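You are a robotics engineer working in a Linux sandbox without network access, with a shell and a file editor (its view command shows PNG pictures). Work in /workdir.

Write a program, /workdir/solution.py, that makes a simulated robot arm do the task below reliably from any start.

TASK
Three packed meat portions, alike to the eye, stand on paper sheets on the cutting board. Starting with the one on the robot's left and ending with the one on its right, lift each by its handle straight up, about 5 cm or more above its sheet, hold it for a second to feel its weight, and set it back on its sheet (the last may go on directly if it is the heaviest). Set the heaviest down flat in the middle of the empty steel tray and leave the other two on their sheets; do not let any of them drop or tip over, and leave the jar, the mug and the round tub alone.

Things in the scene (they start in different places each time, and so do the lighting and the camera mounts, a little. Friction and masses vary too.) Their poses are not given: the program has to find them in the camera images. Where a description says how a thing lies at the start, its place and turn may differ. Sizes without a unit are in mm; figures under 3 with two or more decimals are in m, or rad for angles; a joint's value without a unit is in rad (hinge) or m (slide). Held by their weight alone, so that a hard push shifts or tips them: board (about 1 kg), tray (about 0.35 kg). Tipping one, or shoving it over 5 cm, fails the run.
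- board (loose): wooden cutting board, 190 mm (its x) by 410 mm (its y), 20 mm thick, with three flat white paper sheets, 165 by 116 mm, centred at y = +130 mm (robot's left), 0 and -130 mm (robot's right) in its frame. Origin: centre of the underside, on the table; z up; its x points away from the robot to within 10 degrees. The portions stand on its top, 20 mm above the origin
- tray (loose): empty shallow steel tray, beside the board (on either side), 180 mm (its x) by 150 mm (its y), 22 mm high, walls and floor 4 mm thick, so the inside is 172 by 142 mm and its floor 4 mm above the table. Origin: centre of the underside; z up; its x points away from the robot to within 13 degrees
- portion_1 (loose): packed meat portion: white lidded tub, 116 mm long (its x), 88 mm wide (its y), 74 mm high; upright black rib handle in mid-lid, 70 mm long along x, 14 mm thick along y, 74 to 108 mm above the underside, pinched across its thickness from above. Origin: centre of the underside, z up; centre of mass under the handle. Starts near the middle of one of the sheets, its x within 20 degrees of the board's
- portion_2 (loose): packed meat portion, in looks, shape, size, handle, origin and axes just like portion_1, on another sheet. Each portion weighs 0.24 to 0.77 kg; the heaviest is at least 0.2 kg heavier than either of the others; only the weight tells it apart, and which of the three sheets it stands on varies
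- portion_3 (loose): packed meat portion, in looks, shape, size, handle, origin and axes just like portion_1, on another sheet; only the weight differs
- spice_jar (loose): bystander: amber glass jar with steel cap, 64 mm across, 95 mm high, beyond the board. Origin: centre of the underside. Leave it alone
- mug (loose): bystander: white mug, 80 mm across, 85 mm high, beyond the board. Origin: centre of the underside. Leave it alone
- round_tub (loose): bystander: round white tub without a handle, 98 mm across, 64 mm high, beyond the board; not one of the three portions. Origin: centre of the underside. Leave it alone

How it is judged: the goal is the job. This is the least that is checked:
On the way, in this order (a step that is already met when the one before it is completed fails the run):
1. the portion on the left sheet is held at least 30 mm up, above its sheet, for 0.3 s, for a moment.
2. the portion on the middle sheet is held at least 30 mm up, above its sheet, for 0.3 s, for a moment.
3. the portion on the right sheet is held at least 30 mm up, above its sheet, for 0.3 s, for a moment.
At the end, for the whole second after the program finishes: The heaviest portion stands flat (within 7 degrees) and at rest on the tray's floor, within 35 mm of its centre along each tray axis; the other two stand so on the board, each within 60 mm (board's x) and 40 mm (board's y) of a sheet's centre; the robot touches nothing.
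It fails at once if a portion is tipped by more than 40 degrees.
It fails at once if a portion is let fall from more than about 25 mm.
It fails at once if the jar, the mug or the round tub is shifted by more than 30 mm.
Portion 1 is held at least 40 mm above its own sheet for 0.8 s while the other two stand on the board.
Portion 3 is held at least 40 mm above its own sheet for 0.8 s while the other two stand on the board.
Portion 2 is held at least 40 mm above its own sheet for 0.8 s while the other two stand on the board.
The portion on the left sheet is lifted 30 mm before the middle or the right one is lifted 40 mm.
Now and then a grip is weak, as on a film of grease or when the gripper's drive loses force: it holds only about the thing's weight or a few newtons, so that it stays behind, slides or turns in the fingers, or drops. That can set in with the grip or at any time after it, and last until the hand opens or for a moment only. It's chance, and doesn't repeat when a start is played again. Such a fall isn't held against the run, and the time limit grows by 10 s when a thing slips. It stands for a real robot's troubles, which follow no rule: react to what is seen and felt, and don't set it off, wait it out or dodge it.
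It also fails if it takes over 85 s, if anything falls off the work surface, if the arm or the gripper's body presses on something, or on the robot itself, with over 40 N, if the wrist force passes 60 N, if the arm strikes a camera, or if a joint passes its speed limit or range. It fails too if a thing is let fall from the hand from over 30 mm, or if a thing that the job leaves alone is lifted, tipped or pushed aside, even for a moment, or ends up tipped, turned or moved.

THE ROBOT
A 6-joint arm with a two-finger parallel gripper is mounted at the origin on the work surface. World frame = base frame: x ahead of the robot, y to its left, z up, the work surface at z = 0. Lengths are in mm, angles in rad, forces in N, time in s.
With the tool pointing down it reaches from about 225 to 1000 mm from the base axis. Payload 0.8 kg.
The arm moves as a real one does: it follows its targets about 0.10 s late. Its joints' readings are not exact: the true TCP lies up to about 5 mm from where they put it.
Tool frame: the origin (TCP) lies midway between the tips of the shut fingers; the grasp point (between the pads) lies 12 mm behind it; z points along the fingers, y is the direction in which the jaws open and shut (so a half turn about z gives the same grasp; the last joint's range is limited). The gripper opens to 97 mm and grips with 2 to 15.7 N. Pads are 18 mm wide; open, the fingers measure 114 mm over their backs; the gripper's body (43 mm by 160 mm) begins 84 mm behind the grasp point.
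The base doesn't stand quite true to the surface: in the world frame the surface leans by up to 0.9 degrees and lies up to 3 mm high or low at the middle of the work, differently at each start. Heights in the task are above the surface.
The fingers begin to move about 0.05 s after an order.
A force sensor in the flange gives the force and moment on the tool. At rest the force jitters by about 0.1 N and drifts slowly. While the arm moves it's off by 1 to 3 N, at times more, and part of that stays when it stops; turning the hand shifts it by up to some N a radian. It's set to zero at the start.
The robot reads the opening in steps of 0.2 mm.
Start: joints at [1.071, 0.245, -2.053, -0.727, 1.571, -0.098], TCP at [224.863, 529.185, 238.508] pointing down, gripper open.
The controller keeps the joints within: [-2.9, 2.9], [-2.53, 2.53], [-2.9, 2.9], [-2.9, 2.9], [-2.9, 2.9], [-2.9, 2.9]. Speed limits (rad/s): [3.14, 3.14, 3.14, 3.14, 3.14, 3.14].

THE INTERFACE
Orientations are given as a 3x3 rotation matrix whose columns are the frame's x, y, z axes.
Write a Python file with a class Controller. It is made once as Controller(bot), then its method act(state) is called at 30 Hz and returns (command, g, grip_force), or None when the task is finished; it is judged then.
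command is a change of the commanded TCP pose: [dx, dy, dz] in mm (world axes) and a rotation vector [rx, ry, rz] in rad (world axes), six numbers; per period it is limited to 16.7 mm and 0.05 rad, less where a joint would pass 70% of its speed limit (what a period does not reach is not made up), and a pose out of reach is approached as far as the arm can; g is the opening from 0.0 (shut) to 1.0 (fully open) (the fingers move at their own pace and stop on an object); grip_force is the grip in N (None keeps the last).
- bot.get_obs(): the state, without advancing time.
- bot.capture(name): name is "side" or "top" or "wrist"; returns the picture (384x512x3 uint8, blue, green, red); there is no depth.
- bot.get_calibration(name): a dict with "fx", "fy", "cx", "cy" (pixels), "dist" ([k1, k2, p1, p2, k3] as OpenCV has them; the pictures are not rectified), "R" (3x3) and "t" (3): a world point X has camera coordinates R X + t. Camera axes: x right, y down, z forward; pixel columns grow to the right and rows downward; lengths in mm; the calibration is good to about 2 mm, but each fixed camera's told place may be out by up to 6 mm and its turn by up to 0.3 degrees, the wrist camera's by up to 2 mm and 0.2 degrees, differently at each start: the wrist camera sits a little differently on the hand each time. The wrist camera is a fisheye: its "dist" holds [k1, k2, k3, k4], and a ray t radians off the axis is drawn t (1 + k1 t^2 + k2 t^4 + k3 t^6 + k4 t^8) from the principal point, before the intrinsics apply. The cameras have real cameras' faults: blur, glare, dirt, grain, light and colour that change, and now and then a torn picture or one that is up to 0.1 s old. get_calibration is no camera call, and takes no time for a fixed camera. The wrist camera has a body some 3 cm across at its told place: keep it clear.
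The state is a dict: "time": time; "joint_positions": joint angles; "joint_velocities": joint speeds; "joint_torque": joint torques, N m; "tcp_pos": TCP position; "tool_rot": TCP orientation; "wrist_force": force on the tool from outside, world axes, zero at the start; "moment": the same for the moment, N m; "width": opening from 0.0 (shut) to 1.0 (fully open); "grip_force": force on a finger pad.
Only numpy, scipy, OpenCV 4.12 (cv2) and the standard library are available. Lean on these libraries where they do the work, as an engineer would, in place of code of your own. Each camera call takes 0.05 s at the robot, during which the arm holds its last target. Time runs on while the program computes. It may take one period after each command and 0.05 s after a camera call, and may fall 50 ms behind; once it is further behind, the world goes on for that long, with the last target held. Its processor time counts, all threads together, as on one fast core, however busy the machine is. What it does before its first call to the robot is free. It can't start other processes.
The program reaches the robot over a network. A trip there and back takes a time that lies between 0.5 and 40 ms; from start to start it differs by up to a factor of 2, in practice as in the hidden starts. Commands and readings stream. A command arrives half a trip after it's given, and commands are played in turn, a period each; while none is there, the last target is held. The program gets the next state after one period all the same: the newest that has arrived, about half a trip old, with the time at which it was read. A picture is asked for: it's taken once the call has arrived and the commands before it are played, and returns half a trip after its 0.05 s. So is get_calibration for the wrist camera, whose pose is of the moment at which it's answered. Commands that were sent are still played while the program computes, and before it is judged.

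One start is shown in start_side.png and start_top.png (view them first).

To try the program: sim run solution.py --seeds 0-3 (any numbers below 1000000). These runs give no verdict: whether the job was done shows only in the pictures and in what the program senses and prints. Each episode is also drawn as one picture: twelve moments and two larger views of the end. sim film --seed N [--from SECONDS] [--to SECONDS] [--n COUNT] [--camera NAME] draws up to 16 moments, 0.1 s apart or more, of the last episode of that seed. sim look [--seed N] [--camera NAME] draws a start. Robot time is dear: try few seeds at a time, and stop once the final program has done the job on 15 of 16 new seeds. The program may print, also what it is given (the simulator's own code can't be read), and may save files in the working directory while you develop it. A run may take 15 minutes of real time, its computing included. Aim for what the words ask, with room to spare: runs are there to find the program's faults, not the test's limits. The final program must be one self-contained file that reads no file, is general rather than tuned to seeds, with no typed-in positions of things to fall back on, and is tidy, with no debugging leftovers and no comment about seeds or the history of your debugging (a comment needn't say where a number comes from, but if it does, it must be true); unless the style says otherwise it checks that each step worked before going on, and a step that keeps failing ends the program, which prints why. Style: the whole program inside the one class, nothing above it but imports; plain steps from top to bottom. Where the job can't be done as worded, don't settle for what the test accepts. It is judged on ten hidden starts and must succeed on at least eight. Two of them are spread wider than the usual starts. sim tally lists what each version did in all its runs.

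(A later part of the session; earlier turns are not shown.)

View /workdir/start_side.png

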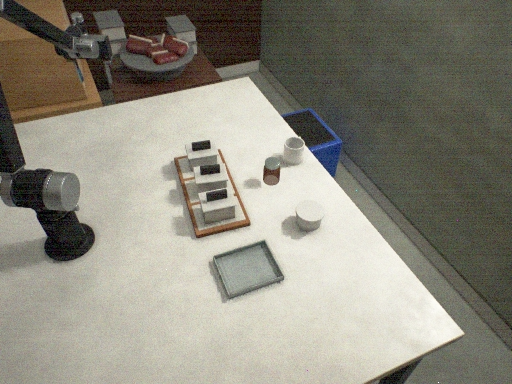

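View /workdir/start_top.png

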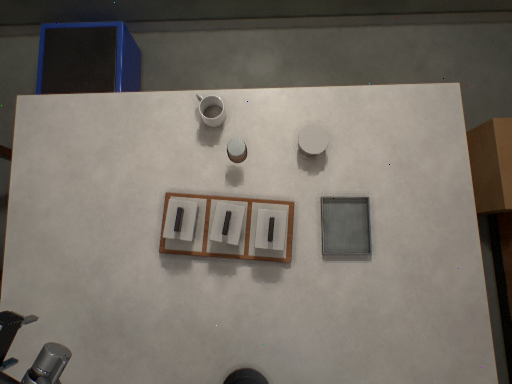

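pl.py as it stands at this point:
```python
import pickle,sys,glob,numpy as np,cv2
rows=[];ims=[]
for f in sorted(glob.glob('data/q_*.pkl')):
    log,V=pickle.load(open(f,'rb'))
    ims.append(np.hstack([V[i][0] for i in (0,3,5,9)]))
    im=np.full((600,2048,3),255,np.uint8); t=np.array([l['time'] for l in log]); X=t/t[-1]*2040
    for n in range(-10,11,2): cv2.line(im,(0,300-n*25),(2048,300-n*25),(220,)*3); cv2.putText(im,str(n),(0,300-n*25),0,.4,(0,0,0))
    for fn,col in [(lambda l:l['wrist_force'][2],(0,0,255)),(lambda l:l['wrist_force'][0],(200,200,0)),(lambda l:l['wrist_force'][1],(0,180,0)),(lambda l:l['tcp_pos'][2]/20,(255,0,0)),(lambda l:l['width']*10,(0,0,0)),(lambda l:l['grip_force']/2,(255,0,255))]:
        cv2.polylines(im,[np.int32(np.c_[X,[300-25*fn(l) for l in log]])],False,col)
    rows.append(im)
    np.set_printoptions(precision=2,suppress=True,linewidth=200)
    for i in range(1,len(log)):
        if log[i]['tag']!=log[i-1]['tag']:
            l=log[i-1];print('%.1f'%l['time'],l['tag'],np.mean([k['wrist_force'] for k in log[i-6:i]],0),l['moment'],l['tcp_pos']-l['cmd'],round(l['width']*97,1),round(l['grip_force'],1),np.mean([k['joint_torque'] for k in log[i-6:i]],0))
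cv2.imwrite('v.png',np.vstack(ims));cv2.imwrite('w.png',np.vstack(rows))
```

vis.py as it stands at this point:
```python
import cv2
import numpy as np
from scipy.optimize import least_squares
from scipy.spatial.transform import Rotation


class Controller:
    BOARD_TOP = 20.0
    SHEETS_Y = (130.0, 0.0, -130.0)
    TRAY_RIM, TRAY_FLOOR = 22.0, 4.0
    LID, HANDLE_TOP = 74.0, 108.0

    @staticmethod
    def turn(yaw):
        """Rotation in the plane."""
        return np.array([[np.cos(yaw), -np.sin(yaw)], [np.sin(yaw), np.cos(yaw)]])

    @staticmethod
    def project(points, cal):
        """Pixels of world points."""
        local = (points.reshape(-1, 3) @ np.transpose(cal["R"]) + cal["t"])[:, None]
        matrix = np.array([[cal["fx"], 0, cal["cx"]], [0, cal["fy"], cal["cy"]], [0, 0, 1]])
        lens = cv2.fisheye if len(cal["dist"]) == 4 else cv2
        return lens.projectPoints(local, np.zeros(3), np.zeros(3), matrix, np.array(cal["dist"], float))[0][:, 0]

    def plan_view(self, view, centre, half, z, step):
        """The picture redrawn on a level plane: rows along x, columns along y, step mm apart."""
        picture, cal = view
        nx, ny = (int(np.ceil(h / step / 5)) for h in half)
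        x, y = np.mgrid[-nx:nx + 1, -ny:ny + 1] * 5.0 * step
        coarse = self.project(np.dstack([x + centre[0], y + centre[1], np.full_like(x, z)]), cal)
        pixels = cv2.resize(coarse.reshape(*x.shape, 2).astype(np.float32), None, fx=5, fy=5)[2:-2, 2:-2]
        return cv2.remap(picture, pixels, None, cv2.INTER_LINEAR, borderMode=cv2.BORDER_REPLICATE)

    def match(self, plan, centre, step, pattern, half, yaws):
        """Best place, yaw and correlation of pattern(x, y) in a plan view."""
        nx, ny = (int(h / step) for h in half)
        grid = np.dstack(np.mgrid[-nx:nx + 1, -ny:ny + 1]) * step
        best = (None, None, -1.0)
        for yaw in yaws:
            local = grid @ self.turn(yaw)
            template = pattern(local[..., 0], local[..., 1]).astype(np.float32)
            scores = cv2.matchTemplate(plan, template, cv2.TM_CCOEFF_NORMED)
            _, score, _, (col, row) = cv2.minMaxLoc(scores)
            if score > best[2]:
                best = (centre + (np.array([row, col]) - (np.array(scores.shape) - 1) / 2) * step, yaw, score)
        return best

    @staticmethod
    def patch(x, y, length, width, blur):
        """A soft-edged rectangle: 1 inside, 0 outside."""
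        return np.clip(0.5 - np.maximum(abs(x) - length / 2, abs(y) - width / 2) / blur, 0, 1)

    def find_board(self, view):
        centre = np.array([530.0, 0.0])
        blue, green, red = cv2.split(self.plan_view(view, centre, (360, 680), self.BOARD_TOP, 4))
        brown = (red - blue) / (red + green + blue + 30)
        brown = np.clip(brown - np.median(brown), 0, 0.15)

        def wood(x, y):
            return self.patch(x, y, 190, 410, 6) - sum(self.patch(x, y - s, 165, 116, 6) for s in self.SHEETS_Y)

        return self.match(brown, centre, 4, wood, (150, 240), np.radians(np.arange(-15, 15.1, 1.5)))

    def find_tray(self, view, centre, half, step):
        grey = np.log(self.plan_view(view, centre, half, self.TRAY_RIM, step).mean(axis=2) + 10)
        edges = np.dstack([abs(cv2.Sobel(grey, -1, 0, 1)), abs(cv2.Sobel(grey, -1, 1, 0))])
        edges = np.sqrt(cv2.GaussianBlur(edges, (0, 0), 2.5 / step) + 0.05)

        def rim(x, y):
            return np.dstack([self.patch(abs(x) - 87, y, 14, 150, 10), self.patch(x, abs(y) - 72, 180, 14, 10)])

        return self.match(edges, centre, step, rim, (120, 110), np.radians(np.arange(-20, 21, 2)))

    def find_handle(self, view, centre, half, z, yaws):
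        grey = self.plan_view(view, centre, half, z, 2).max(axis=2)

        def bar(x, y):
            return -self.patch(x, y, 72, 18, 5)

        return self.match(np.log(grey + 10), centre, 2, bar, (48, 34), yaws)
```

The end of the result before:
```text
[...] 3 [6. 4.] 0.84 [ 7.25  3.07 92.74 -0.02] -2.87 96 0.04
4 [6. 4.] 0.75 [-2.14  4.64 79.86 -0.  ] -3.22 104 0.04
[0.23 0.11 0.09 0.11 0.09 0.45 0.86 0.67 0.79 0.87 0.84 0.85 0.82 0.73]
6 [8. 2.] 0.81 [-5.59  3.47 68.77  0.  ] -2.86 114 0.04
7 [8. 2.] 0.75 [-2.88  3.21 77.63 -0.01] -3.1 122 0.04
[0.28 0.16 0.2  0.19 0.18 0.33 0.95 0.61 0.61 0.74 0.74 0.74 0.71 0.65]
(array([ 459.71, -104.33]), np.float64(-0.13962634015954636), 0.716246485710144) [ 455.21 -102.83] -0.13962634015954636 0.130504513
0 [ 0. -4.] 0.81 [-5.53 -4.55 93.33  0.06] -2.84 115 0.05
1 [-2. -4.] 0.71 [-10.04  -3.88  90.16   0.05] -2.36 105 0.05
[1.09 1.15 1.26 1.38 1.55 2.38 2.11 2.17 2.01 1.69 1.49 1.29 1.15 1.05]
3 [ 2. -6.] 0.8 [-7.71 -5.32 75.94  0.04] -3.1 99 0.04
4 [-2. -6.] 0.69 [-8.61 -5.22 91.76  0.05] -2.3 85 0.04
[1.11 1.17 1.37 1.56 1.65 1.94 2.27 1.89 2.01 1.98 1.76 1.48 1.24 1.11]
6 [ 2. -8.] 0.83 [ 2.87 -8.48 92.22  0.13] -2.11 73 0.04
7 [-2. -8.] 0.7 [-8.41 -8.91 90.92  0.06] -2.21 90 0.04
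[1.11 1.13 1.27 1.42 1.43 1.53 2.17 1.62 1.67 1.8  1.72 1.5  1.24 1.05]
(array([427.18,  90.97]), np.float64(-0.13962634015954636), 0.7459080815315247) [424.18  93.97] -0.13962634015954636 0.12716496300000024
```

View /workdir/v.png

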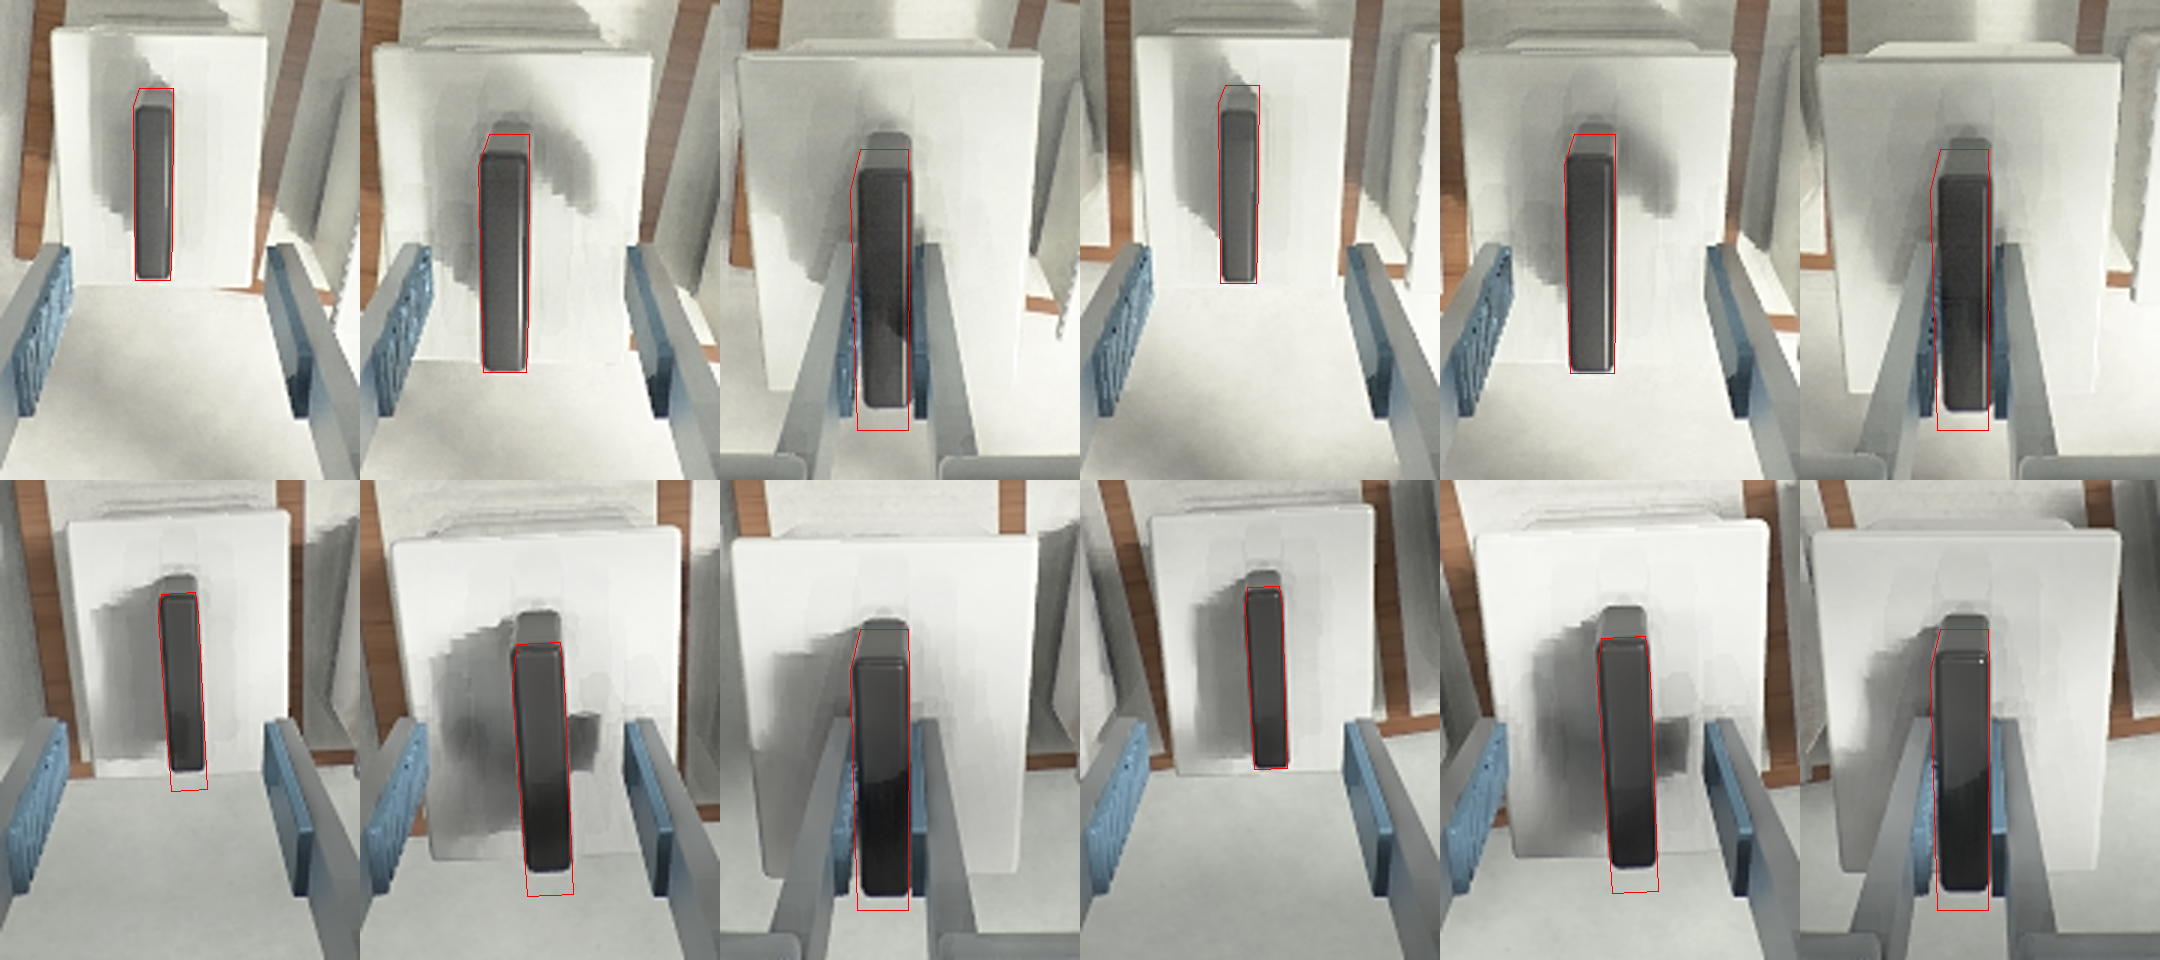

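```bash
cd /workdir; cat > solution.py <<'E'
from collections import deque

import cv2
import numpy as np
from scipy.ndimage import gaussian_filter1d, map_coordinates
from scipy.spatial.transform import Rotation


class Controller:
    """Weighs three portions from left to right and sets the heaviest in the tray.

    A pose is [x, y, z, yaw] in mm and rad; a portion's pose is that of its underside.
    The steps are generators that yield one arm command per control period.
    """

    NAMES = ("left", "middle", "right")
    SHEETS_Y = (130.0, 0.0, -130.0)
    BOARD_TOP, TRAY_RIM, TRAY_FLOOR = 20.0, 22.0, 4.0
    LID, HANDLE_TOP, HANDLE_LENGTH = 74.0, 108.0, 70.0

    RATE = 30
    STROKE, OPEN, GRIP_FORCE = 97.0, 0.6, 15.7
    MIN_REACH = 232.0
    GRASP = 80.0        # fingertips above the underside of a held portion
    HOVER = 138.0       # fingertips above the underside of a portion that is looked at
    LIFT = 72.0         # height above the sheet for weighing
    CARRY = 42.0        # height above the board for carrying
    LANE = 165.0        # distance at which a carried portion passes the others
    CLEAR_LEAD = 1.0    # N by which the heaviest must outweigh the next

    def __init__(self, bot):
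        cv2.setNumThreads(1)
        self.bot = bot
        self.state = bot.get_obs()
        self.position = np.array(self.state["tcp_pos"], float)
        self.rotation = Rotation.from_matrix(self.state["tool_rot"])
        self.opening = self.OPEN
        self.forces = deque(maxlen=self.RATE)
        self.tare = 0.0
        self.board = self.tray = self.portions = None
        self.steps = self.job()

    def act(self, state):
        self.state = state
        self.forces.append(state["wrist_force"][2])
        try:
            return next(self.steps), self.opening, self.GRIP_FORCE
        except StopIteration:
            return None
        except RuntimeError as reason:
            print(f"Giving up: {reason}")
            return None

    # The job

    def job(self):
        yield from self.survey()
        yield from self.look_at_tray()

        sheets, weights = [], []
        for i in range(3):
            yield from self.look_at_portion(i)
            sheets.append(self.portions[i].copy())
            weights.append((yield from self.weigh(i)))
            if i < 2 or self.contenders(weights) != [i]:
                yield from self.put_back(i, sheets[i])

        if len(self.contenders(weights)) > 1:
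            for i in self.contenders(weights):
                yield from self.look_at_portion(i)
                weights[i] = yield from self.weigh(i)
                yield from self.put_back(i, sheets[i])
        if len(self.contenders(weights)) > 1:
            raise RuntimeError("no portion is clearly the heaviest")

        heaviest = int(np.argmax(weights))
        self.board[2] = np.mean(sheets, axis=0)[2]
        self.tray[2] = self.board[2] - self.BOARD_TOP + self.TRAY_FLOOR
        yield from self.put_in_tray(heaviest)
        print(f"Done: the {self.NAMES[heaviest]} portion is in the tray")

    def contenders(self, weights):
        return [i for i, weight in enumerate(weights) if weight > max(weights) - self.CLEAR_LEAD]

    def survey(self):
        """Find the board's top, the tray's floor and the portions with the top camera."""
        for _ in range(4):
            yield from self.wait(0.1)
            view = self.photograph("top")
            centre, yaw, score = self.find_board(view)
            left = self.turn(yaw)[:, 1]
            trays = [self.find_tray(view, centre + y * left, (280, 240), 2.5) for y in (380, -380)]
            tray_centre, tray_yaw, tray_score = max(trays, key=lambda found: found[2])
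            handles = [self.find_handle(view, [*(centre + y * left), self.BOARD_TOP, yaw], 35, 2.0)
                       for y in self.SHEETS_Y]
            if min(score, tray_score, *(found[2] for found in handles)) > 0.5:
                self.board = np.array([*centre, self.BOARD_TOP, yaw])
                self.tray = np.array([*tray_centre, self.TRAY_FLOOR, tray_yaw])
                self.portions = [np.array([*xy, self.BOARD_TOP, angle]) for xy, angle, _ in handles]
                return
        raise RuntimeError("the top camera does not show the board, the tray and three handles")

    def look_at_tray(self):
        """Measure the tray's pose with the wrist camera."""
        for height in (165, 200, 240):
            view = yield from self.view_from_above(self.tray, height)
            if self.update_tray(view):
                return
        raise RuntimeError("the wrist camera does not show the tray")

    def look_at_portion(self, i):
        """Measure a portion's pose with the wrist camera right above it; return the view."""
        for extra in (0, 0, 25, 50, 25):
            guess = self.portions[i]
            view = yield from self.view_from_above(guess, self.HOVER + extra)
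            pose = self.measure_portion(view, guess)
            if pose is not None:
                self.portions[i] = pose
                if self.near(pose, guess, 20):
                    return view
        raise RuntimeError(f"the wrist camera does not show the {self.NAMES[i]} portion's handle")

    def weigh(self, i):
        """Lift a portion straight up, hold it still and return its weight; it stays in the hand."""
        for _ in range(5):
            yield from self.grasp(i)
            yield from self.move(self.hand() + [0, 0, self.LIFT, 0], 130, until=self.lost)
            yield from self.wait(1.4, until=self.lost)
            weight = -self.push(self.RATE)
            if not self.lost() and weight > 1.0:
                print(f"The {self.NAMES[i]} portion weighs {weight:.1f} N")
                return weight
            yield from self.set_down(i, self.portions[i][2])
            yield from self.look_at_portion(i)
        raise RuntimeError(f"the {self.NAMES[i]} portion does not stay in the hand")

    def put_back(self, i, sheet):
        """Set the held portion on its sheet and see that it stands there."""
        for attempt in range(4):
            if attempt:
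                yield from self.grasp(i)
            if not self.near(self.hand(), sheet, 5):
                yield from self.carry(i, sheet)
            yield from self.set_down(i, sheet[2])
            yield from self.look_at_portion(i)
            if self.near(self.portions[i], sheet, 12):
                return
        raise RuntimeError(f"the {self.NAMES[i]} portion does not end up on its sheet")

    def put_in_tray(self, i):
        """Take a portion to the middle of the tray and see that it stands there."""
        if self.opening == self.OPEN:
            yield from self.look_at_portion(i)
        for _ in range(5):
            if self.opening == self.OPEN:
                yield from self.grasp(i)
            yield from self.carry(i, self.tray)
            yield from self.set_down(i, self.tray[2])
            view = yield from self.look_at_portion(i)
            if np.linalg.norm((self.portions[i] - self.tray)[:2]) < 150:
                self.update_tray(view)
            if self.near(self.portions[i], self.tray, 15):
                return
        raise RuntimeError("the heaviest portion does not end up in the middle of the tray")

    # Handling a portion

    def grasp(self, i):
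        """Pinch the middle of the handle, with the fingertips just clear of the lid."""
        for _ in range(3):
            pose = self.portions[i]
            yield from self.move(pose + [0, 0, self.HANDLE_TOP + 10, 0])
            yield from self.move(pose + [0, 0, self.GRASP + 14, 0], 100)
            self.tare = np.median(self.forces)
            if (yield from self.descend(pose[2] + self.GRASP, 25, 3.0)):
                yield from self.move(self.hand(self.state["tcp_pos"][2] + 4))
            yield from self.wait(0.35)
            self.tare += self.push(6)
            self.opening = 0.0
            yield from self.wait(1.2, until=lambda: self.state["grip_force"] > 0.8 * self.GRIP_FORCE)
            yield from self.wait(0.2)
            if not self.lost() and self.gap() < 28:
                return
            yield from self.release()
            yield from self.look_at_portion(i)
        raise RuntimeError(f"the fingers do not close on the {self.NAMES[i]} portion's handle")

    def carry(self, i, goal):
        """Bring the held portion above the goal, stopping at once if it is lost."""
        for pose in self.route(i, goal):
            yield from self.move(pose, 260, until=self.lost)

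    def route(self, i, goal):
        """Hand poses that lead to the goal low down, past the others on the robot's side."""
        start = self.hand(self.board[2] + self.CARRY + self.GRASP)
        end = np.array([*goal[:2], start[2], goal[3]])
        axes = self.turn(self.board[3])
        (x, y), (_, goal_y) = start[:2] @ axes, goal[:2] @ axes
        others = np.delete(self.portions, i, axis=0)
        others_x, others_y = (others[:, :2] @ axes).T
        if not np.any((others_y > min(y, goal_y) - 90) & (others_y < max(y, goal_y) + 90)):
            return [start, end]

        # Square to the board and clear of its neighbours, the portion can be drawn out of the row.
        lane = others_x.min() - self.LANE
        corners = [(lane, y), (lane, goal_y)]
        if x > lane + 30:
            skew = others[:, 3] - self.board[3]
            keep_off = 58 * abs(np.sin(skew)) + 44 * np.cos(skew) + 44 + 25
            low = max((others_y + keep_off)[others_y < y], default=-np.inf)
            high = min((others_y - keep_off)[others_y > y], default=np.inf)
            y = np.clip(y, low, high) if low < high else (low + high) / 2
            corners = [(x, y), (lane, y), (lane, goal_y)]
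        if np.hypot(lane, np.clip(0, *sorted((y, goal_y)))) > self.MIN_REACH:
            return [start, *(np.array([*(axes @ xy), start[2], self.board[3]]) for xy in corners), end]

        # The lane is too near the base to reach: pass over the handles.
        over = [0, 0, self.HANDLE_TOP, 0]
        return [start + over, end + over, end]

    def set_down(self, i, floor):
        """Lower the portion until it is felt to stand, then let go; a lost one is only noted."""
        if not self.lost():
            yield from self.move(self.hand(floor + self.GRASP + 28), 130, until=self.lost)
            standing = ((yield from self.descend(floor + self.GRASP + 7, 40, 2.0))
                        or (yield from self.descend(floor + self.GRASP - 25, 14, 1.0)))
            if standing:
                yield from self.move(self.hand(self.state["tcp_pos"][2]))
            elif not self.lost():
                raise RuntimeError(f"nothing is felt under the {self.NAMES[i]} portion")
        if self.lost():
            print(f"The {self.NAMES[i]} portion slipped out of the fingers")
        self.portions[i] = self.hand(floor)
        yield from self.release()

    def release(self):
        """Open the fingers and rise clear of the handles."""
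        self.opening = self.OPEN
        if not (yield from self.wait(2.0, until=lambda: self.state["width"] > self.OPEN - 0.05)):
            raise RuntimeError("the fingers do not open")
        yield from self.move(self.hand(max(self.position[2], self.BOARD_TOP + self.HOVER)))

    def gap(self):
        return self.state["width"] * self.STROKE

    def lost(self):
        """Whether the fingers have shut further than a handle allows."""
        return self.gap() < 9

    def push(self, periods):
        """Mean upward force on the hand over the last periods."""
        return np.mean(list(self.forces)[-periods:]) - self.tare

    # Moving the arm

    def hand(self, z=None):
        """The commanded pose of the hand, or that pose at another height."""
        x_axis = self.rotation.apply([1, 0, 0])
        height = self.position[2] if z is None else z
        return np.array([*self.position[:2], height, np.arctan2(x_axis[1], x_axis[0])])

    def command(self, shift, spin=(0, 0, 0)):
        self.position = self.position + shift
        self.rotation = Rotation.from_rotvec(spin) * self.rotation
        return np.r_[shift, spin]

    def wait(self, seconds, until=lambda: False):
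        """Hold still; return whether the condition ended the wait."""
        for _ in range(round(seconds * self.RATE)):
            if until():
                return True
            yield np.zeros(6)
        return False

    def move(self, pose, speed=500, until=lambda: False):
        """Move in a straight line with minimum jerk, the tool pointing down."""
        shift = pose[:3] - self.position
        spin = (Rotation.from_euler("xz", [np.pi, pose[3]]) * self.rotation.inv()).as_rotvec()
        distance = np.linalg.norm(shift)
        seconds = max(1.875 * distance / speed, np.sqrt(distance / 180), 1.5 * np.linalg.norm(spin))
        u = np.linspace(0, 1, int(seconds * self.RATE) + 2)
        for share in np.diff(u ** 3 * (10 - 15 * u + 6 * u ** 2)):
            if until():
                return
            yield self.command(share * shift, share * spin)

    def descend(self, z, speed, force):
        """Go down towards height z; return whether something pushed back with that force."""
        while self.position[2] > z and not self.lost():
            if min(self.push(1), self.push(2)) > force:
                return True
            yield self.command([0, 0, -speed / self.RATE])
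        return False

    def view_from_above(self, pose, height):
        """Take a wrist picture; the camera sits ahead of the fingers, so the hand stands back."""
        xy = pose[:2] - self.turn(pose[3]) @ [75, 0]
        xy *= max(1, self.MIN_REACH / np.linalg.norm(xy))
        yield from self.move(np.array([*xy, self.BOARD_TOP + height, pose[3]]))
        if not (yield from self.wait(2.0, until=lambda: np.linalg.norm(self.state["tcp_pos"] - self.position) < 6)):
            raise RuntimeError("the arm does not reach its target")
        yield from self.wait(0.25)
        return self.photograph("wrist")

    # Seeing

    def photograph(self, camera):
        """A view: the median of three pictures, which rejects a torn one, and the calibration."""
        pictures = [self.bot.capture(camera) for _ in range(3)]
        calibration = self.bot.get_calibration(camera)
        return np.median(pictures, axis=0).astype(np.float32), calibration

    def find_board(self, view):
        """Search the work area for the brown wood that shows around the three sheets."""
        def wood(x, y):
            sheets = sum(self.patch(x, y - sheet_y, 165, 116, 6) for sheet_y in self.SHEETS_Y)
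            return self.patch(x, y, 190, 410, 6) - sheets

        area_centre, area_half = np.array([530.0, 0.0]), (380, 720)
        blue, green, red = cv2.split(self.plan(view, area_centre, area_half, self.BOARD_TOP, 4))
        brown = (red - blue) / (red + green + blue + 30)
        brown = np.clip(brown - np.median(brown), 0, 0.15)
        return self.match(brown, area_centre, 4, wood, (150, 240), np.radians(np.arange(-18, 19, 1.5)))

    def find_tray(self, view, centre, half, step):
        """Search for the edges of the rim: the steel may be darker or brighter than the table."""
        def rim(x, y):
            return np.dstack([self.patch(abs(x) - 87, y, 14, 150, 10), self.patch(x, abs(y) - 72, 180, 14, 10)])

        grey = np.log(self.plan(view, centre, half, self.TRAY_RIM, step).mean(axis=2) + 10)
        edges = np.dstack([abs(cv2.Sobel(grey, -1, 0, 1)), abs(cv2.Sobel(grey, -1, 1, 0))])
        edges = np.sqrt(cv2.GaussianBlur(edges, (0, 0), 2.5 / step) + 0.05)
        return self.match(edges, centre, step, rim, (120, 110), np.radians(np.arange(-24, 25, 2)))

    def update_tray(self, view):
        """Correct the tray's pose from a wrist view; return whether it was seen."""
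        centre, yaw, score = self.find_tray(view, self.tray[:2], (160, 150), 2.0)
        if score > 0.5:
            self.tray = np.array([*centre, self.tray[2], yaw])
        return score > 0.5

    def find_handle(self, view, guess, reach, step, turns=range(-40, 41, 4)):
        """Search around a portion's expected pose for a dark bar on a light lid; turns in degrees."""
        def bar(x, y):
            return -self.patch(x, y, self.HANDLE_LENGTH, 15, 2 * step)

        centre = np.array(guess[:2])
        grey = self.plan(view, centre, (48 + reach, 34 + reach), guess[2] + self.HANDLE_TOP, step).max(axis=2)
        return self.match(np.log(grey + 10), centre, step, bar, (48, 34), guess[3] + np.radians(turns))

    def measure_portion(self, view, guess):
        """A portion's pose from a wrist view, or None. The handle's seen length gives its height."""
        xy, yaw, _ = self.find_handle(view, guess, 65, 2.0)
        xy, yaw, score = self.find_handle(view, [*xy, guess[2], yaw], 5, 1.0, np.arange(-4, 4.1, 0.5))
        if score < 0.5:
            return None

        picture, calibration = view
        top = guess[2] + self.HANDLE_TOP
        along = np.arange(-48, 48.1, 0.1)
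        strip = np.dstack(np.meshgrid(along, np.arange(-3, 4))) @ self.turn(yaw).T + xy
        pixels = self.project(np.insert(strip, 2, top, axis=2), calibration)
        profile = map_coordinates(picture[..., 1], [pixels[..., 1], pixels[..., 0]], order=1).mean(axis=0)
        slope = gaussian_filter1d(np.sqrt(profile), 8, order=1)
        rear = along[np.argmin(np.where(along < -25, slope, np.inf))]
        front = along[np.argmax(np.where(along > 25, slope, -np.inf))]

        camera = -np.transpose(calibration["R"]) @ calibration["t"]
        middle = np.r_[xy + self.turn(yaw) @ [(front + rear) / 2, 0], top]
        middle = camera + (middle - camera) * self.HANDLE_LENGTH / (front - rear)
        if abs(middle[2] - top) > 30:
            return None
        return np.r_[middle - [0, 0, self.HANDLE_TOP], yaw]

    def plan(self, view, centre, half, z, step):
        """The picture redrawn on the level plane z: rows along x, columns along y, step mm apart."""
        picture, calibration = view
        nx, ny = (int(np.ceil(size / step / 5)) for size in half)
        grid = np.dstack(np.mgrid[-nx:nx + 1, -ny:ny + 1]) * 5.0 * step + centre
        every_fifth = self.project(np.insert(grid, 2, z, axis=2), calibration).astype(np.float32)
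        pixels = cv2.resize(every_fifth, None, fx=5, fy=5)[2:-2, 2:-2]
        return cv2.remap(picture, pixels, None, cv2.INTER_LINEAR, borderMode=cv2.BORDER_REPLICATE)

    def match(self, plan, centre, step, pattern, half, yaws):
        """The place, yaw and correlation at which pattern(x, y) fits a plan best."""
        nx, ny = (int(size / step) for size in half)
        grid = np.dstack(np.mgrid[-nx:nx + 1, -ny:ny + 1]) * step
        found = []
        for yaw in yaws:
            local = grid @ self.turn(yaw)
            template = pattern(local[..., 0], local[..., 1]).astype(np.float32)
            scores = cv2.matchTemplate(plan, template, cv2.TM_CCOEFF_NORMED)
            _, score, _, (column, row) = cv2.minMaxLoc(scores)
            offset = np.array([row, column]) - (np.array(scores.shape) - 1) / 2
            found.append((centre + offset * step, yaw, score))
        return max(found, key=lambda fit: fit[2])

    # Geometry

    @staticmethod
    def project(points, calibration):
        """Pixels of world points; four distortion terms mean a fisheye."""
        c = calibration
        local = points.reshape(-1, 1, 3) @ np.transpose(c["R"]) + c["t"]
        matrix = np.array([[c["fx"], 0, c["cx"]], [0, c["fy"], c["cy"]], [0, 0, 1]])
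        lens = cv2.fisheye if len(c["dist"]) == 4 else cv2
        pixels, _ = lens.projectPoints(local, np.zeros(3), np.zeros(3), matrix, np.array(c["dist"], float))
        return pixels.reshape(*points.shape[:-1], 2)

    @staticmethod
    def patch(x, y, length, width, blur):
        """A soft-edged rectangle: 1 inside, 0 outside."""
        return np.clip(0.5 - np.maximum(abs(x) - length / 2, abs(y) - width / 2) / blur, 0, 1)

    @staticmethod
    def turn(yaw):
        return np.array([[np.cos(yaw), -np.sin(yaw)], [np.sin(yaw), np.cos(yaw)]])

    @staticmethod
    def near(pose, other, distance):
        """Whether two poses agree, seen from above."""
        return np.linalg.norm((pose - other)[:2]) < distance and abs(pose[3] - other[3]) < 0.2
E
cat > devtail.py <<'E'


import pickle
Base=Controller
np.set_printoptions(precision=2,suppress=True,linewidth=200)
class Controller(Base):
    def __init__(s,bot):
        s.log=[];s.views=[];s.meas=[]; Base.__init__(s,bot)
    def act(s,st):
        r=Base.act(s,st); s.log.append(dict(st,cmd=s.position.copy(),g=s.opening))
        if r is None:
            n='data/r_%d.pkl'%abs(s.bot.get_calibration('top')['t'][0]*1000); print(n,'err',s.portions and min((p-s.tray for p in s.portions),key=np.linalg.norm))
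            pickle.dump((s.log,s.meas),open(n,'wb'))
        return r
    def find_handle(s,*a):
        r=Base.find_handle(s,*a); s.sc=r[2]
        if len(a[0][1]['dist'])==5: print('top %.2f'%r[2],end=' ')
        return r
    def find_tray(s,*a):
        r=Base.find_tray(s,*a); print('tray',r[0],'%.2f'%r[2],end=' '); return r
    def measure_portion(s,v,g):
        r=Base.measure_portion(s,v,g); s.meas.append((v[0].astype(np.uint8),v[1],g,r))
        print('%.1f'%s.state['time'],'seen',r,None if r is None else r-g,'%.2f'%s.sc); return r
E
cat solution.py devtail.py > dev.py; sim run dev.py --seeds 11-13
```

```text
seed 11: ran (52.06 s, 0.42 s of it while the program computed)
  peaks (forces smoothed over 0.04 s; joint_speed as a share of its limit): {'wrist_N': 15.46, 'joint_speed': 0.43}
  printed:
    tray [550.6  658.25] 0.43 tray [ 456.4  -102.75] 0.85 top 0.78 top 0.83 top 0.87 tray [ 458.4  -102.75] 0.81 5.6 seen [469.45 375.48  11.14   0.01] [ 4.49  8.59 -8.86 -0.07] 0.86
    The left portion weighs 2.2 N
    15.0 seen [470.   375.45  12.24   0.  ] [ 0.55 -0.03  1.1  -0.01] 0.87
    16.4 seen [444.32 243.54  11.14  -0.09] [ 4.32  5.54 -8.86 -0.03] 0.82
    The middle portion weighs 6.6 N
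    25.8 seen [444.74 243.57  11.7   -0.09] [0.42 0.04 0.55 0.  ] 0.85
    27.2 seen [432.69 125.44  12.02  -0.09] [ 3.66  2.32 -7.98 -0.03] 0.81
    The right portion weighs 4.3 N
    36.5 seen [433.2  124.48  12.02  -0.09] [ 0.5  -0.96  0.    0.  ] 0.84
    37.9 seen [445.66 243.57  12.25  -0.09] [ 0.92 -0.01  0.55  0.  ] 0.85
    50.4 seen [ 459.41 -104.64   -3.08   -0.13] [ 1.01 -1.89  1.49  0.01] 0.83
    tray [ 456.4  -102.75] 0.59 Done: the middle portion is in the tray
    data/r_33459.pkl err [ 3.01 -1.89  1.49  0.01]
seed 12: ran (48.66 s, 0.43 s of it while the program computed)
  peaks (forces smoothed over 0.04 s; joint_speed as a share of its limit): {'wrist_N': 13.5, 'joint_speed': 0.36}
  printed:
    tray [425.22  93.92] 0.71 tray [ 565.78 -661.92] 0.37 top 0.77 top 0.74 top 0.75 tray [425.22  89.92] 0.82 4.7 seen [ 459.04 -185.76   20.26   -0.1 ] [ 3.45 -5.05  0.26  0.  ] 0.82
    The left portion weighs 7.1 N
    14.2 seen [ 460.26 -186.77   19.47   -0.1 ] [ 1.22 -1.01 -0.79  0.  ] 0.84
    15.5 seen [ 435.76 -307.94   20.26   -0.23] [ 1.76 -7.94  0.26  0.02] 0.80
    The middle portion weighs 3.0 N
    24.9 seen [ 436.28 -308.83   20.26   -0.23] [ 0.51 -0.89  0.    0.  ] 0.82
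    26.3 seen [ 437.22 -440.26   20.53   -0.05] [  4.81 -10.97   0.53   0.05] 0.79
    The right portion weighs 4.8 N
    35.7 seen [ 438.3  -440.25   20.     -0.04] [ 1.08  0.01 -0.53  0.01] 0.82
    37.5 seen [ 460.92 -185.84   19.73   -0.1 ] [0.66 0.92 0.26 0.  ] 0.84
    47.0 seen [426.21  90.15   0.85  -0.14] [ 0.99  0.23 -3.5   0.  ] 0.82
    tray [425.22  89.92] 0.55 Done: the left portion is in the tray
    data/r_58591.pkl err [ 0.99  0.23 -3.5  -0.  ]
seed 13: ran (50.97 s, 0.42 s of it while the program computed)
  peaks (forces smoothed over 0.04 s; joint_speed as a share of its limit): {'wrist_N': 13.78, 'joint_speed': 0.3}
  printed:
    tray [512.31 219.83] 0.76 tray [ 580.19 -662.83] 0.33 top 0.80 top 0.85 top 0.83 tray [508.31 217.83] 0.87 4.7 seen [465.63 -21.5   20.53  -0.2 ] [-4.57 -1.1   0.53  0.02] 0.83
    The left portion weighs 3.0 N
    13.9 seen [466.13 -23.59  19.73  -0.2 ] [ 0.51 -2.09 -0.79  0.  ] 0.82
    15.4 seen [ 447.5  -142.03   20.     -0.07] [-2.5  -2.03  0.    0.01] 0.84
    The middle portion weighs 7.9 N
    24.7 seen [ 448.5  -145.03   20.     -0.07] [ 1. -3.  0.  0.] 0.85
    26.0 seen [ 432.39 -271.53   18.67   -0.14] [-1.41 -3.94 -1.33  0.01] 0.84
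    The right portion weighs 3.4 N
    35.3 seen [ 432.56 -274.55   18.14   -0.14] [ 0.18 -3.02 -0.53  0.  ] 0.84
    36.7 seen [ 449.1  -145.01   20.     -0.06] [0.6  0.02 0.   0.01] 0.84
    49.3 seen [508.59 215.76   4.59  -0.21] [ 0.28 -2.07  0.86  0.  ] 0.78
    tray [506.31 217.83] 0.59 Done: the middle portion is in the tray
    data/r_39452.pkl err [ 2.28 -2.07  0.86 -0.  ]
seed 11 drawn, picture: /workdir/pics/film_7_11.png
seed 12 drawn, picture: /workdir/pics/film_7_12.png
seed 13 drawn, picture: /workdir/pics/film_7_13.png
3 run
```

View /workdir/pics/film_7_11.png

```bash
cd /workdir; cat > pl.py <<'E'
import pickle,sys,glob,numpy as np,cv2
rows=[]
for f in sys.argv[1:]:
    log,V=pickle.load(open(f'data/r_{f}.pkl','rb'))
    im=np.full((440,2000,3),255,np.uint8); t=np.array([l['time'] for l in log]); X=t/t[-1]*1990
    for n in range(-10,11,2): cv2.line(im,(0,240-n*20),(2048,240-n*20),(220,)*3); cv2.putText(im,str(n),(0,240-n*20),0,.4,(0,0,0))
    for n in range(0,int(t[-1]),2): cv2.putText(im,str(n),(int(n/t[-1]*1990),435),0,.4,(0,0,0))
    for fn,col in [(lambda l:l['wrist_force'][2],(0,0,255)),(lambda l:l['tcp_pos'][2]/20,(255,0,0)),(lambda l:l['width']*10,(0,0,0)),(lambda l:l['grip_force']/2,(255,0,255))]:
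        cv2.polylines(im,[np.int32(np.c_[X,[240-20*fn(l) for l in log]])],False,col)
    rows.append(im)
cv2.imwrite('w.png',np.vstack(rows))
E
python3 pl.py 33459 58591 39452
```

View /workdir/w.png

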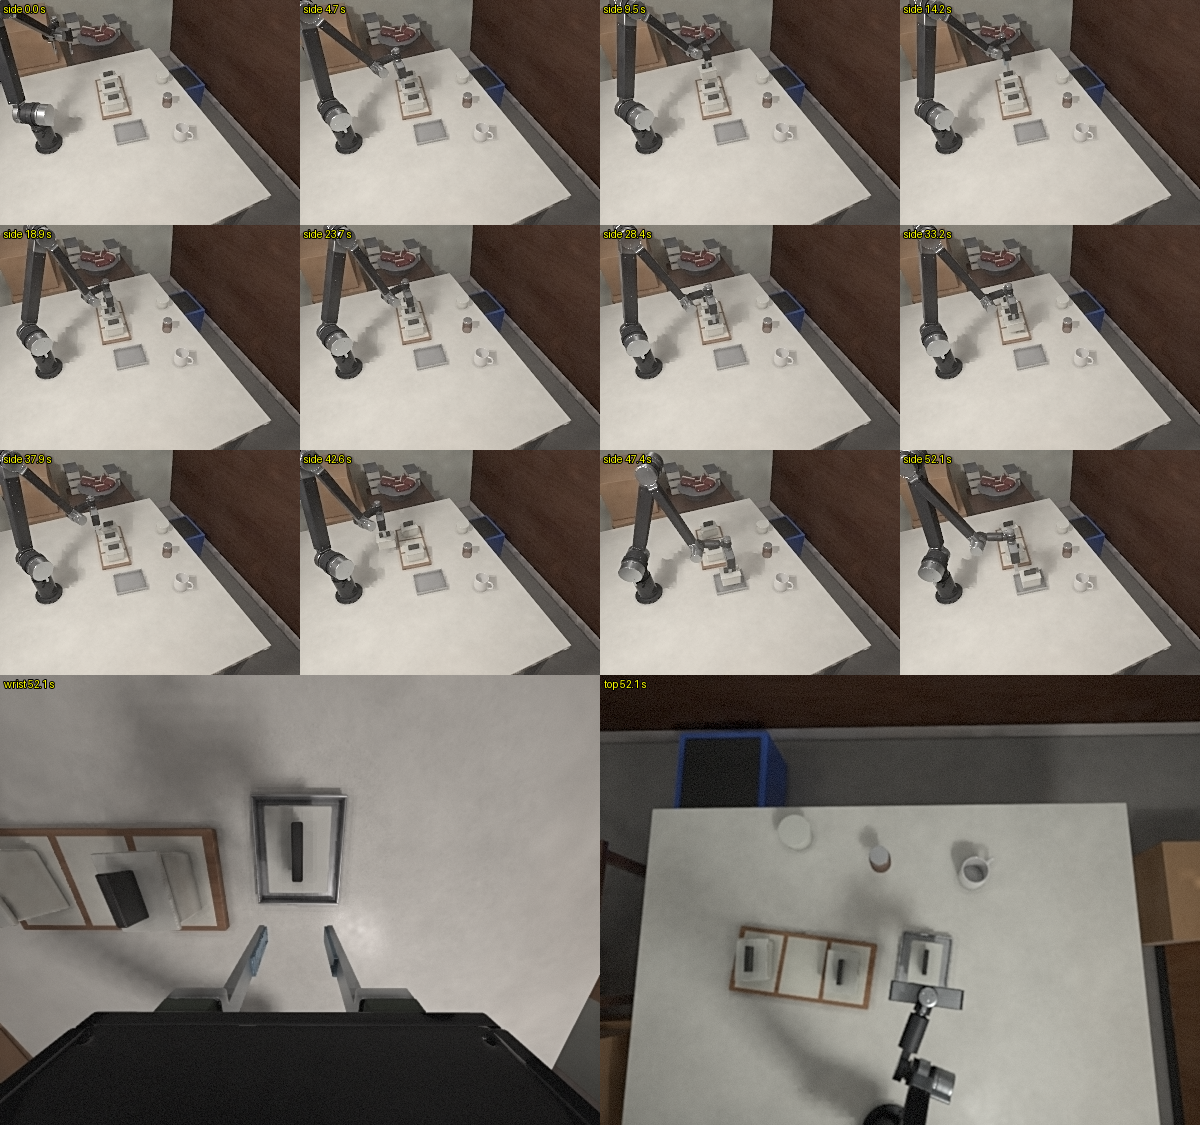

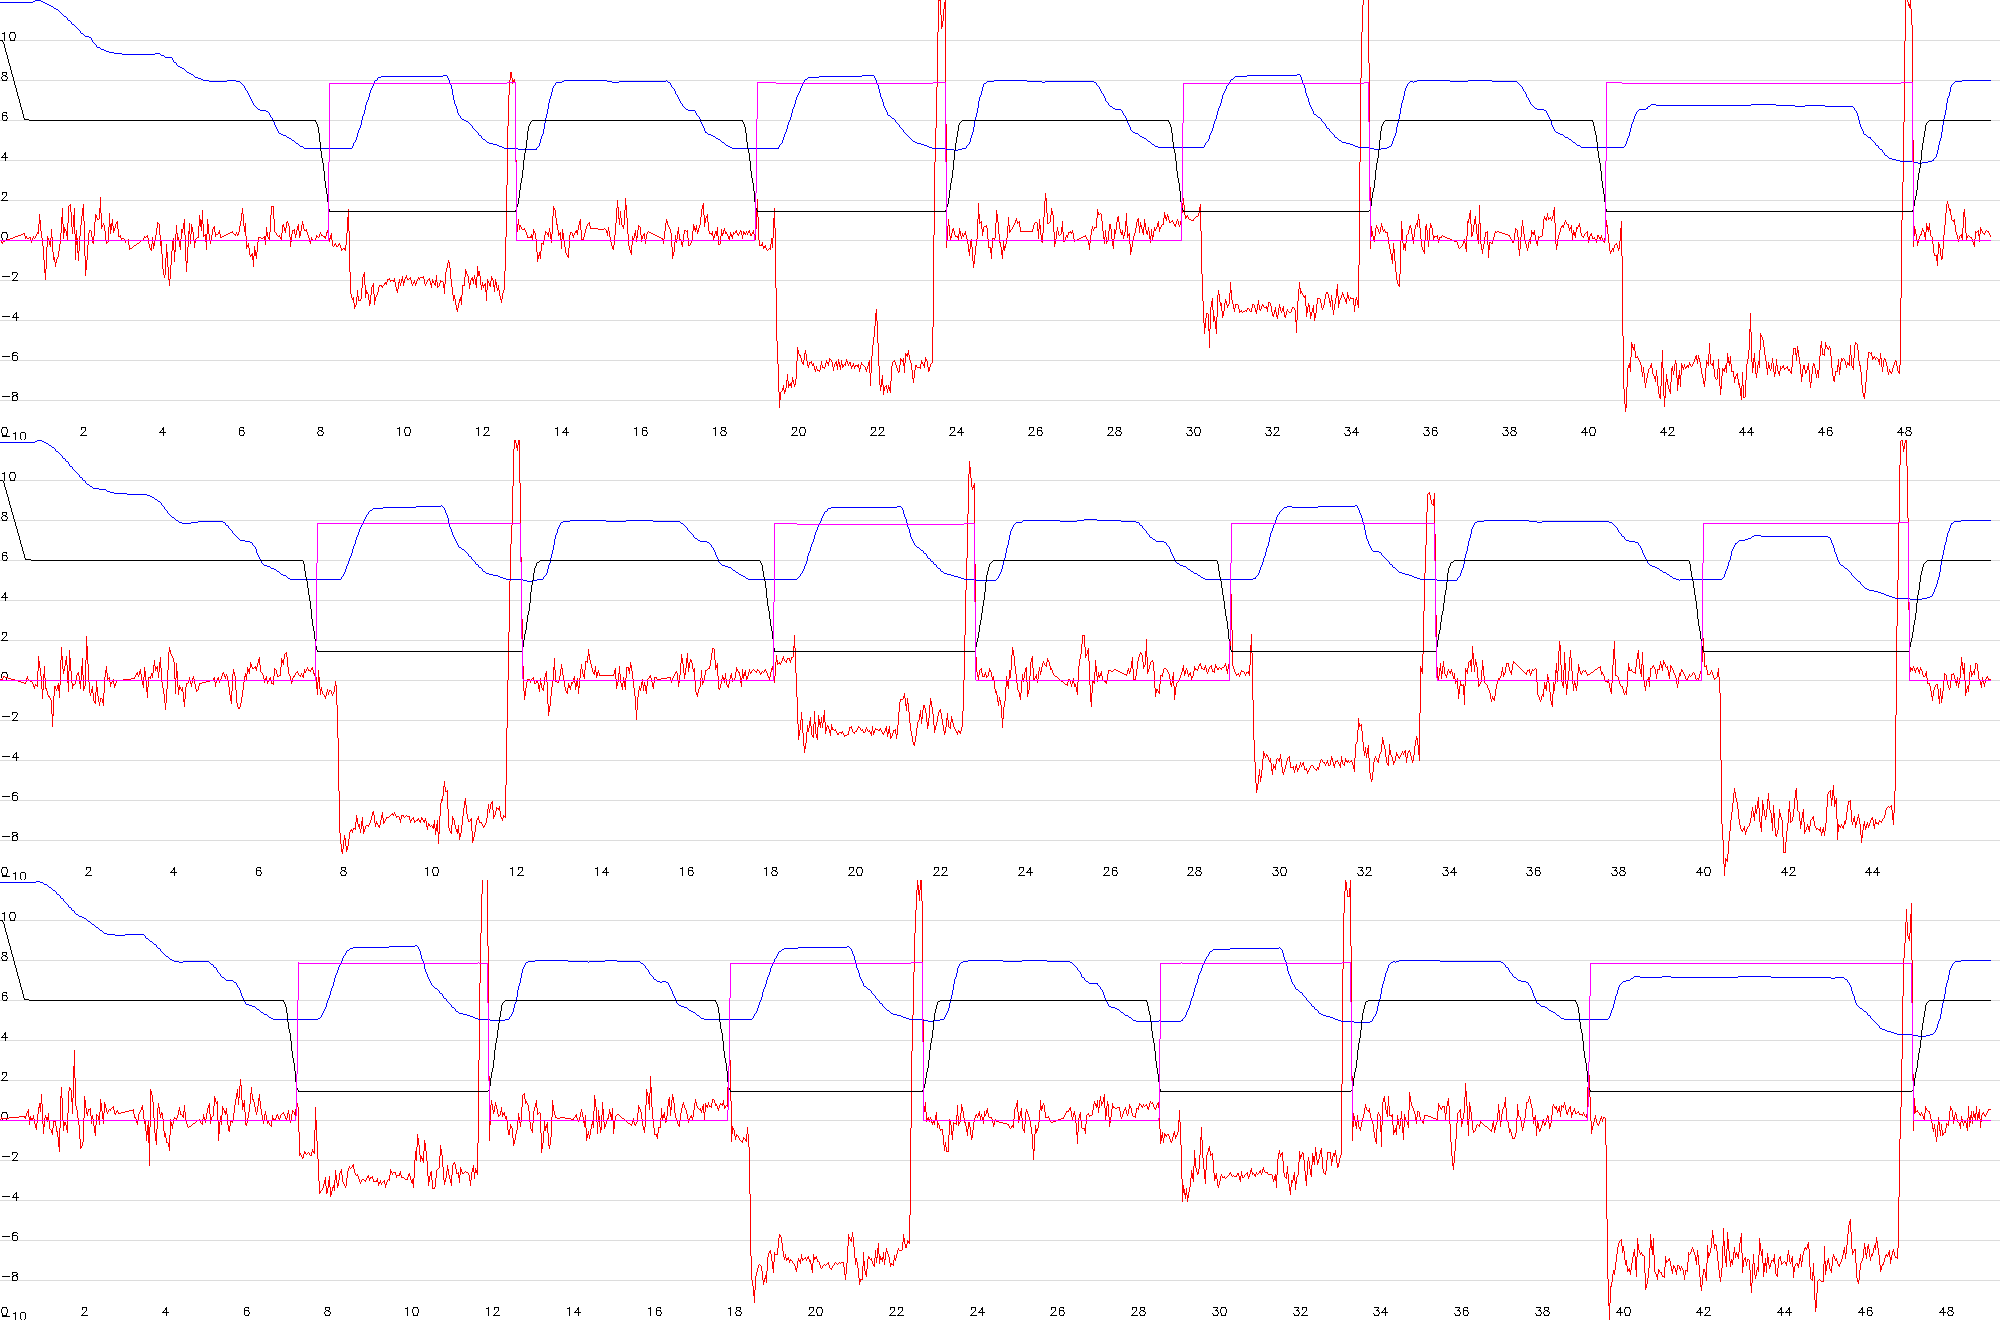

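```bash
cd /workdir; python3 - <<'E'
s=open('solution.py').read()
s=s.replace("""    LID, HANDLE_TOP, HANDLE_LENGTH = 74.0, 108.0, 70.0
""","""    HANDLE_TOP = 108.0
    HANDLE_LENGTH = 69.2  # as seen from above, where its rounded edges shorten it a little
""")
s=s.replace("""            yield from self.wait(0.35)
            self.tare += self.push(6)
""","""            yield from self.wait(0.4)
            self.tare = np.median(self.forces)
""")
open('solution.py','w').write(s)
E
cat > inj.py <<'E'

Dev=Controller
class Controller(Dev):
    weak=False; n=0; arm=None
    def carry(s,i,goal):
        s.n+=1; s.arm=s.state['tcp_pos'][:2].copy()
        yield from Dev.carry(s,i,goal)
        s.arm=None
    def act(s,st):
        r=Dev.act(s,st)
        if r is None: return r
        if s.arm is not None and not s.weak:
            if (s.n==1 and np.linalg.norm(st['tcp_pos'][:2]-s.arm)>D1) or (s.n==2 and np.linalg.norm(st['tcp_pos'][:2]-s.tray[:2])<D2 and np.linalg.norm(st['tcp_pos'][:2]-s.arm)>5):
                s.weak=True; print('INJECT',st['time'])
        if r[1]>0: s.weak=False
        return r[0],r[1],2.0 if s.weak else r[2]
E
(cat solution.py devtail.py inj.py; echo "D1,D2=35,130") > dev2.py; sim run dev2.py --seeds 11-13
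```

```text
seed 11: ran (62.54 s, 0.49 s of it while the program computed)
  peaks (forces smoothed over 0.04 s; joint_speed as a share of its limit): {'wrist_N': 15.24, 'joint_speed': 0.43}
  printed:
    tray [550.6  658.25] 0.43 tray [ 456.4  -102.75] 0.85 top 0.78 top 0.83 top 0.87 tray [ 458.4  -102.75] 0.81 5.6 seen [469.49 375.29  14.21   0.01] [ 4.52  8.41 -5.79  0.  ] 0.87
    The left portion weighs 2.8 N
    15.0 seen [469.64 375.32  13.1    0.  ] [ 0.15  0.03 -1.11 -0.01] 0.87
    16.4 seen [444.36 243.41  13.36  -0.09] [ 4.36  5.41 -6.64 -0.03] 0.83
    The middle portion weighs 6.7 N
    25.9 seen [444.85 243.44  14.18  -0.09] [0.49 0.02 0.83 0.  ] 0.84
    27.2 seen [432.8  125.34  14.51  -0.09] [ 3.77  2.22 -5.49 -0.03] 0.81
    The right portion weighs 3.8 N
    36.6 seen [433.28 124.39  13.95  -0.09] [ 0.48 -0.94 -0.55  0.  ] 0.83
    38.0 seen [445.75 243.45  14.18  -0.09] [0.9  0.01 0.   0.  ] 0.84
    The middle portion slipped out of the fingers
    43.3 seen [442.13 239.53  13.54  -0.09] [-3.62 -3.92 15.51  0.  ] 0.83
    INJECT 51.35
    The middle portion slipped out of the fingers
    53.4 seen [419.33 -94.9    5.24  -0.26] [ 6.61  1.83  7.21 -0.12] 0.82
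    tray [ 454.4  -102.75] 0.52 60.8 seen [ 438.56 -101.66   -1.08   -0.13] [-15.84   1.09   0.89   0.01] 0.83
    tray [ 448.4  -104.75] 0.58 Done: the middle portion is in the tray
    data/r_33459.pkl err [-9.84  3.09  0.89  0.01]
seed 12: ran (73.47 s, 0.44 s of it while the program computed)
  peaks (forces smoothed over 0.04 s; joint_speed as a share of its limit): {'wrist_N': 11.17, 'joint_speed': 0.36}
  printed:
    tray [425.22  93.92] 0.71 tray [ 565.78 -661.92] 0.37 top 0.77 top 0.75 top 0.75 tray [425.22  89.92] 0.82 4.7 seen [ 459.04 -185.76   22.11   -0.1 ] [ 3.45 -5.05  2.11  0.  ] 0.82
    The left portion weighs 7.3 N
    14.2 seen [ 460.08 -186.76   21.84   -0.1 ] [ 1.04 -1.   -0.26  0.  ] 0.82
    15.5 seen [ 435.82 -307.93   22.37   -0.22] [ 1.82 -7.93  2.37  0.03] 0.80
    The middle portion weighs 2.7 N
    24.4 seen [ 436.55 -308.85   21.58   -0.23] [ 0.73 -0.92 -0.8  -0.01] 0.79
    25.8 seen [ 437.25 -440.21   22.63   -0.04] [  4.84 -10.92   2.63   0.06] 0.80
    The right portion weighs 4.4 N
    35.2 seen [ 437.77 -440.16   21.84   -0.05] [ 0.52  0.05 -0.79 -0.01] 0.82
    36.9 seen [ 460.81 -185.83   21.58   -0.1 ] [ 0.74  0.93 -0.26  0.  ] 0.83
    INJECT 41.125
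    The left portion slipped out of the fingers
    43.1 seen [ 471.97 -107.08   21.99   -0.09] [ 24.1  -21.53  15.62   0.03] 0.76
    44.1 seen [ 472.59 -107.02   21.2    -0.1 ] [ 0.62  0.06 -0.79 -0.01] 0.83
    INJECT 48.325
    The left portion slipped out of the fingers
    50.3 seen [437.54  22.58  31.26  -0.16] [  0.16 -16.78  24.89  -0.03] 0.57
    tray [427.22  91.92] 0.79 56.1 seen [436.49  16.72  21.74  -0.2 ] [-1.05 -5.86 -9.52 -0.04] 0.56
    61.9 seen [398.92  23.98  -5.97  -0.3 ] [-37.56   7.27 -27.71  -0.1 ] 0.60
    62.9 seen None None 0.60
    63.9 seen [424.78  13.53  21.69  -0.14] [ 25.86 -10.45  27.66   0.17] 0.57
    65.0 seen None None 0.63
    66.0 seen [433.85  10.57  36.78  -0.14] [ 9.07 -2.96 15.09  0.  ] 0.55
    71.8 seen [439.69  10.64  59.83  -0.01] [ 5.84  0.06 23.04  0.13] 0.58
    Giving up: the fingers do not close on the left portion's handle
    data/r_58591.pkl err [ 12.47 -81.28  53.46   0.13]
seed 13: ran (33.68 s, 0.33 s of it while the program computed)
  peaks (forces smoothed over 0.04 s; joint_speed as a share of its limit): {'wrist_N': 13.65, 'joint_speed': 0.28}
  printed:
    tray [512.31 219.83] 0.76 tray [ 580.19 -662.83] 0.33 top 0.80 top 0.85 top 0.84 tray [508.31 217.83] 0.87 4.7 seen [465.76 -21.57  22.63  -0.2 ] [-4.43 -1.16  2.63  0.02] 0.83
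    The left portion weighs 3.4 N
    14.0 seen [463.95 -64.23  47.05  -0.14] [ -1.81 -42.66  24.41   0.06] 0.80
    15.1 seen [462.86 -80.43  44.03  -0.07] [ -1.1  -16.21  -3.02   0.07] 0.78
    20.7 seen [464.92 -86.49  43.09  -0.04] [ 2.06 -6.05 -0.94  0.03] 0.76
    26.4 seen [466.74 -87.52  43.56  -0.01] [ 1.82 -1.04  0.47  0.03] 0.76
    32.1 seen [465.15 -88.25  30.44  -0.04] [ -1.59  -0.73 -13.11  -0.03] 0.76
    Giving up: the fingers do not close on the left portion's handle
    data/r_39452.pkl err [ -43.17 -306.08   26.44    0.17]
seed 11 drawn, picture: /workdir/pics/film_10_11.png
seed 12 drawn, picture: /workdir/pics/film_10_12.png
seed 13 drawn, picture: /workdir/pics/film_10_13.png
3 run
```

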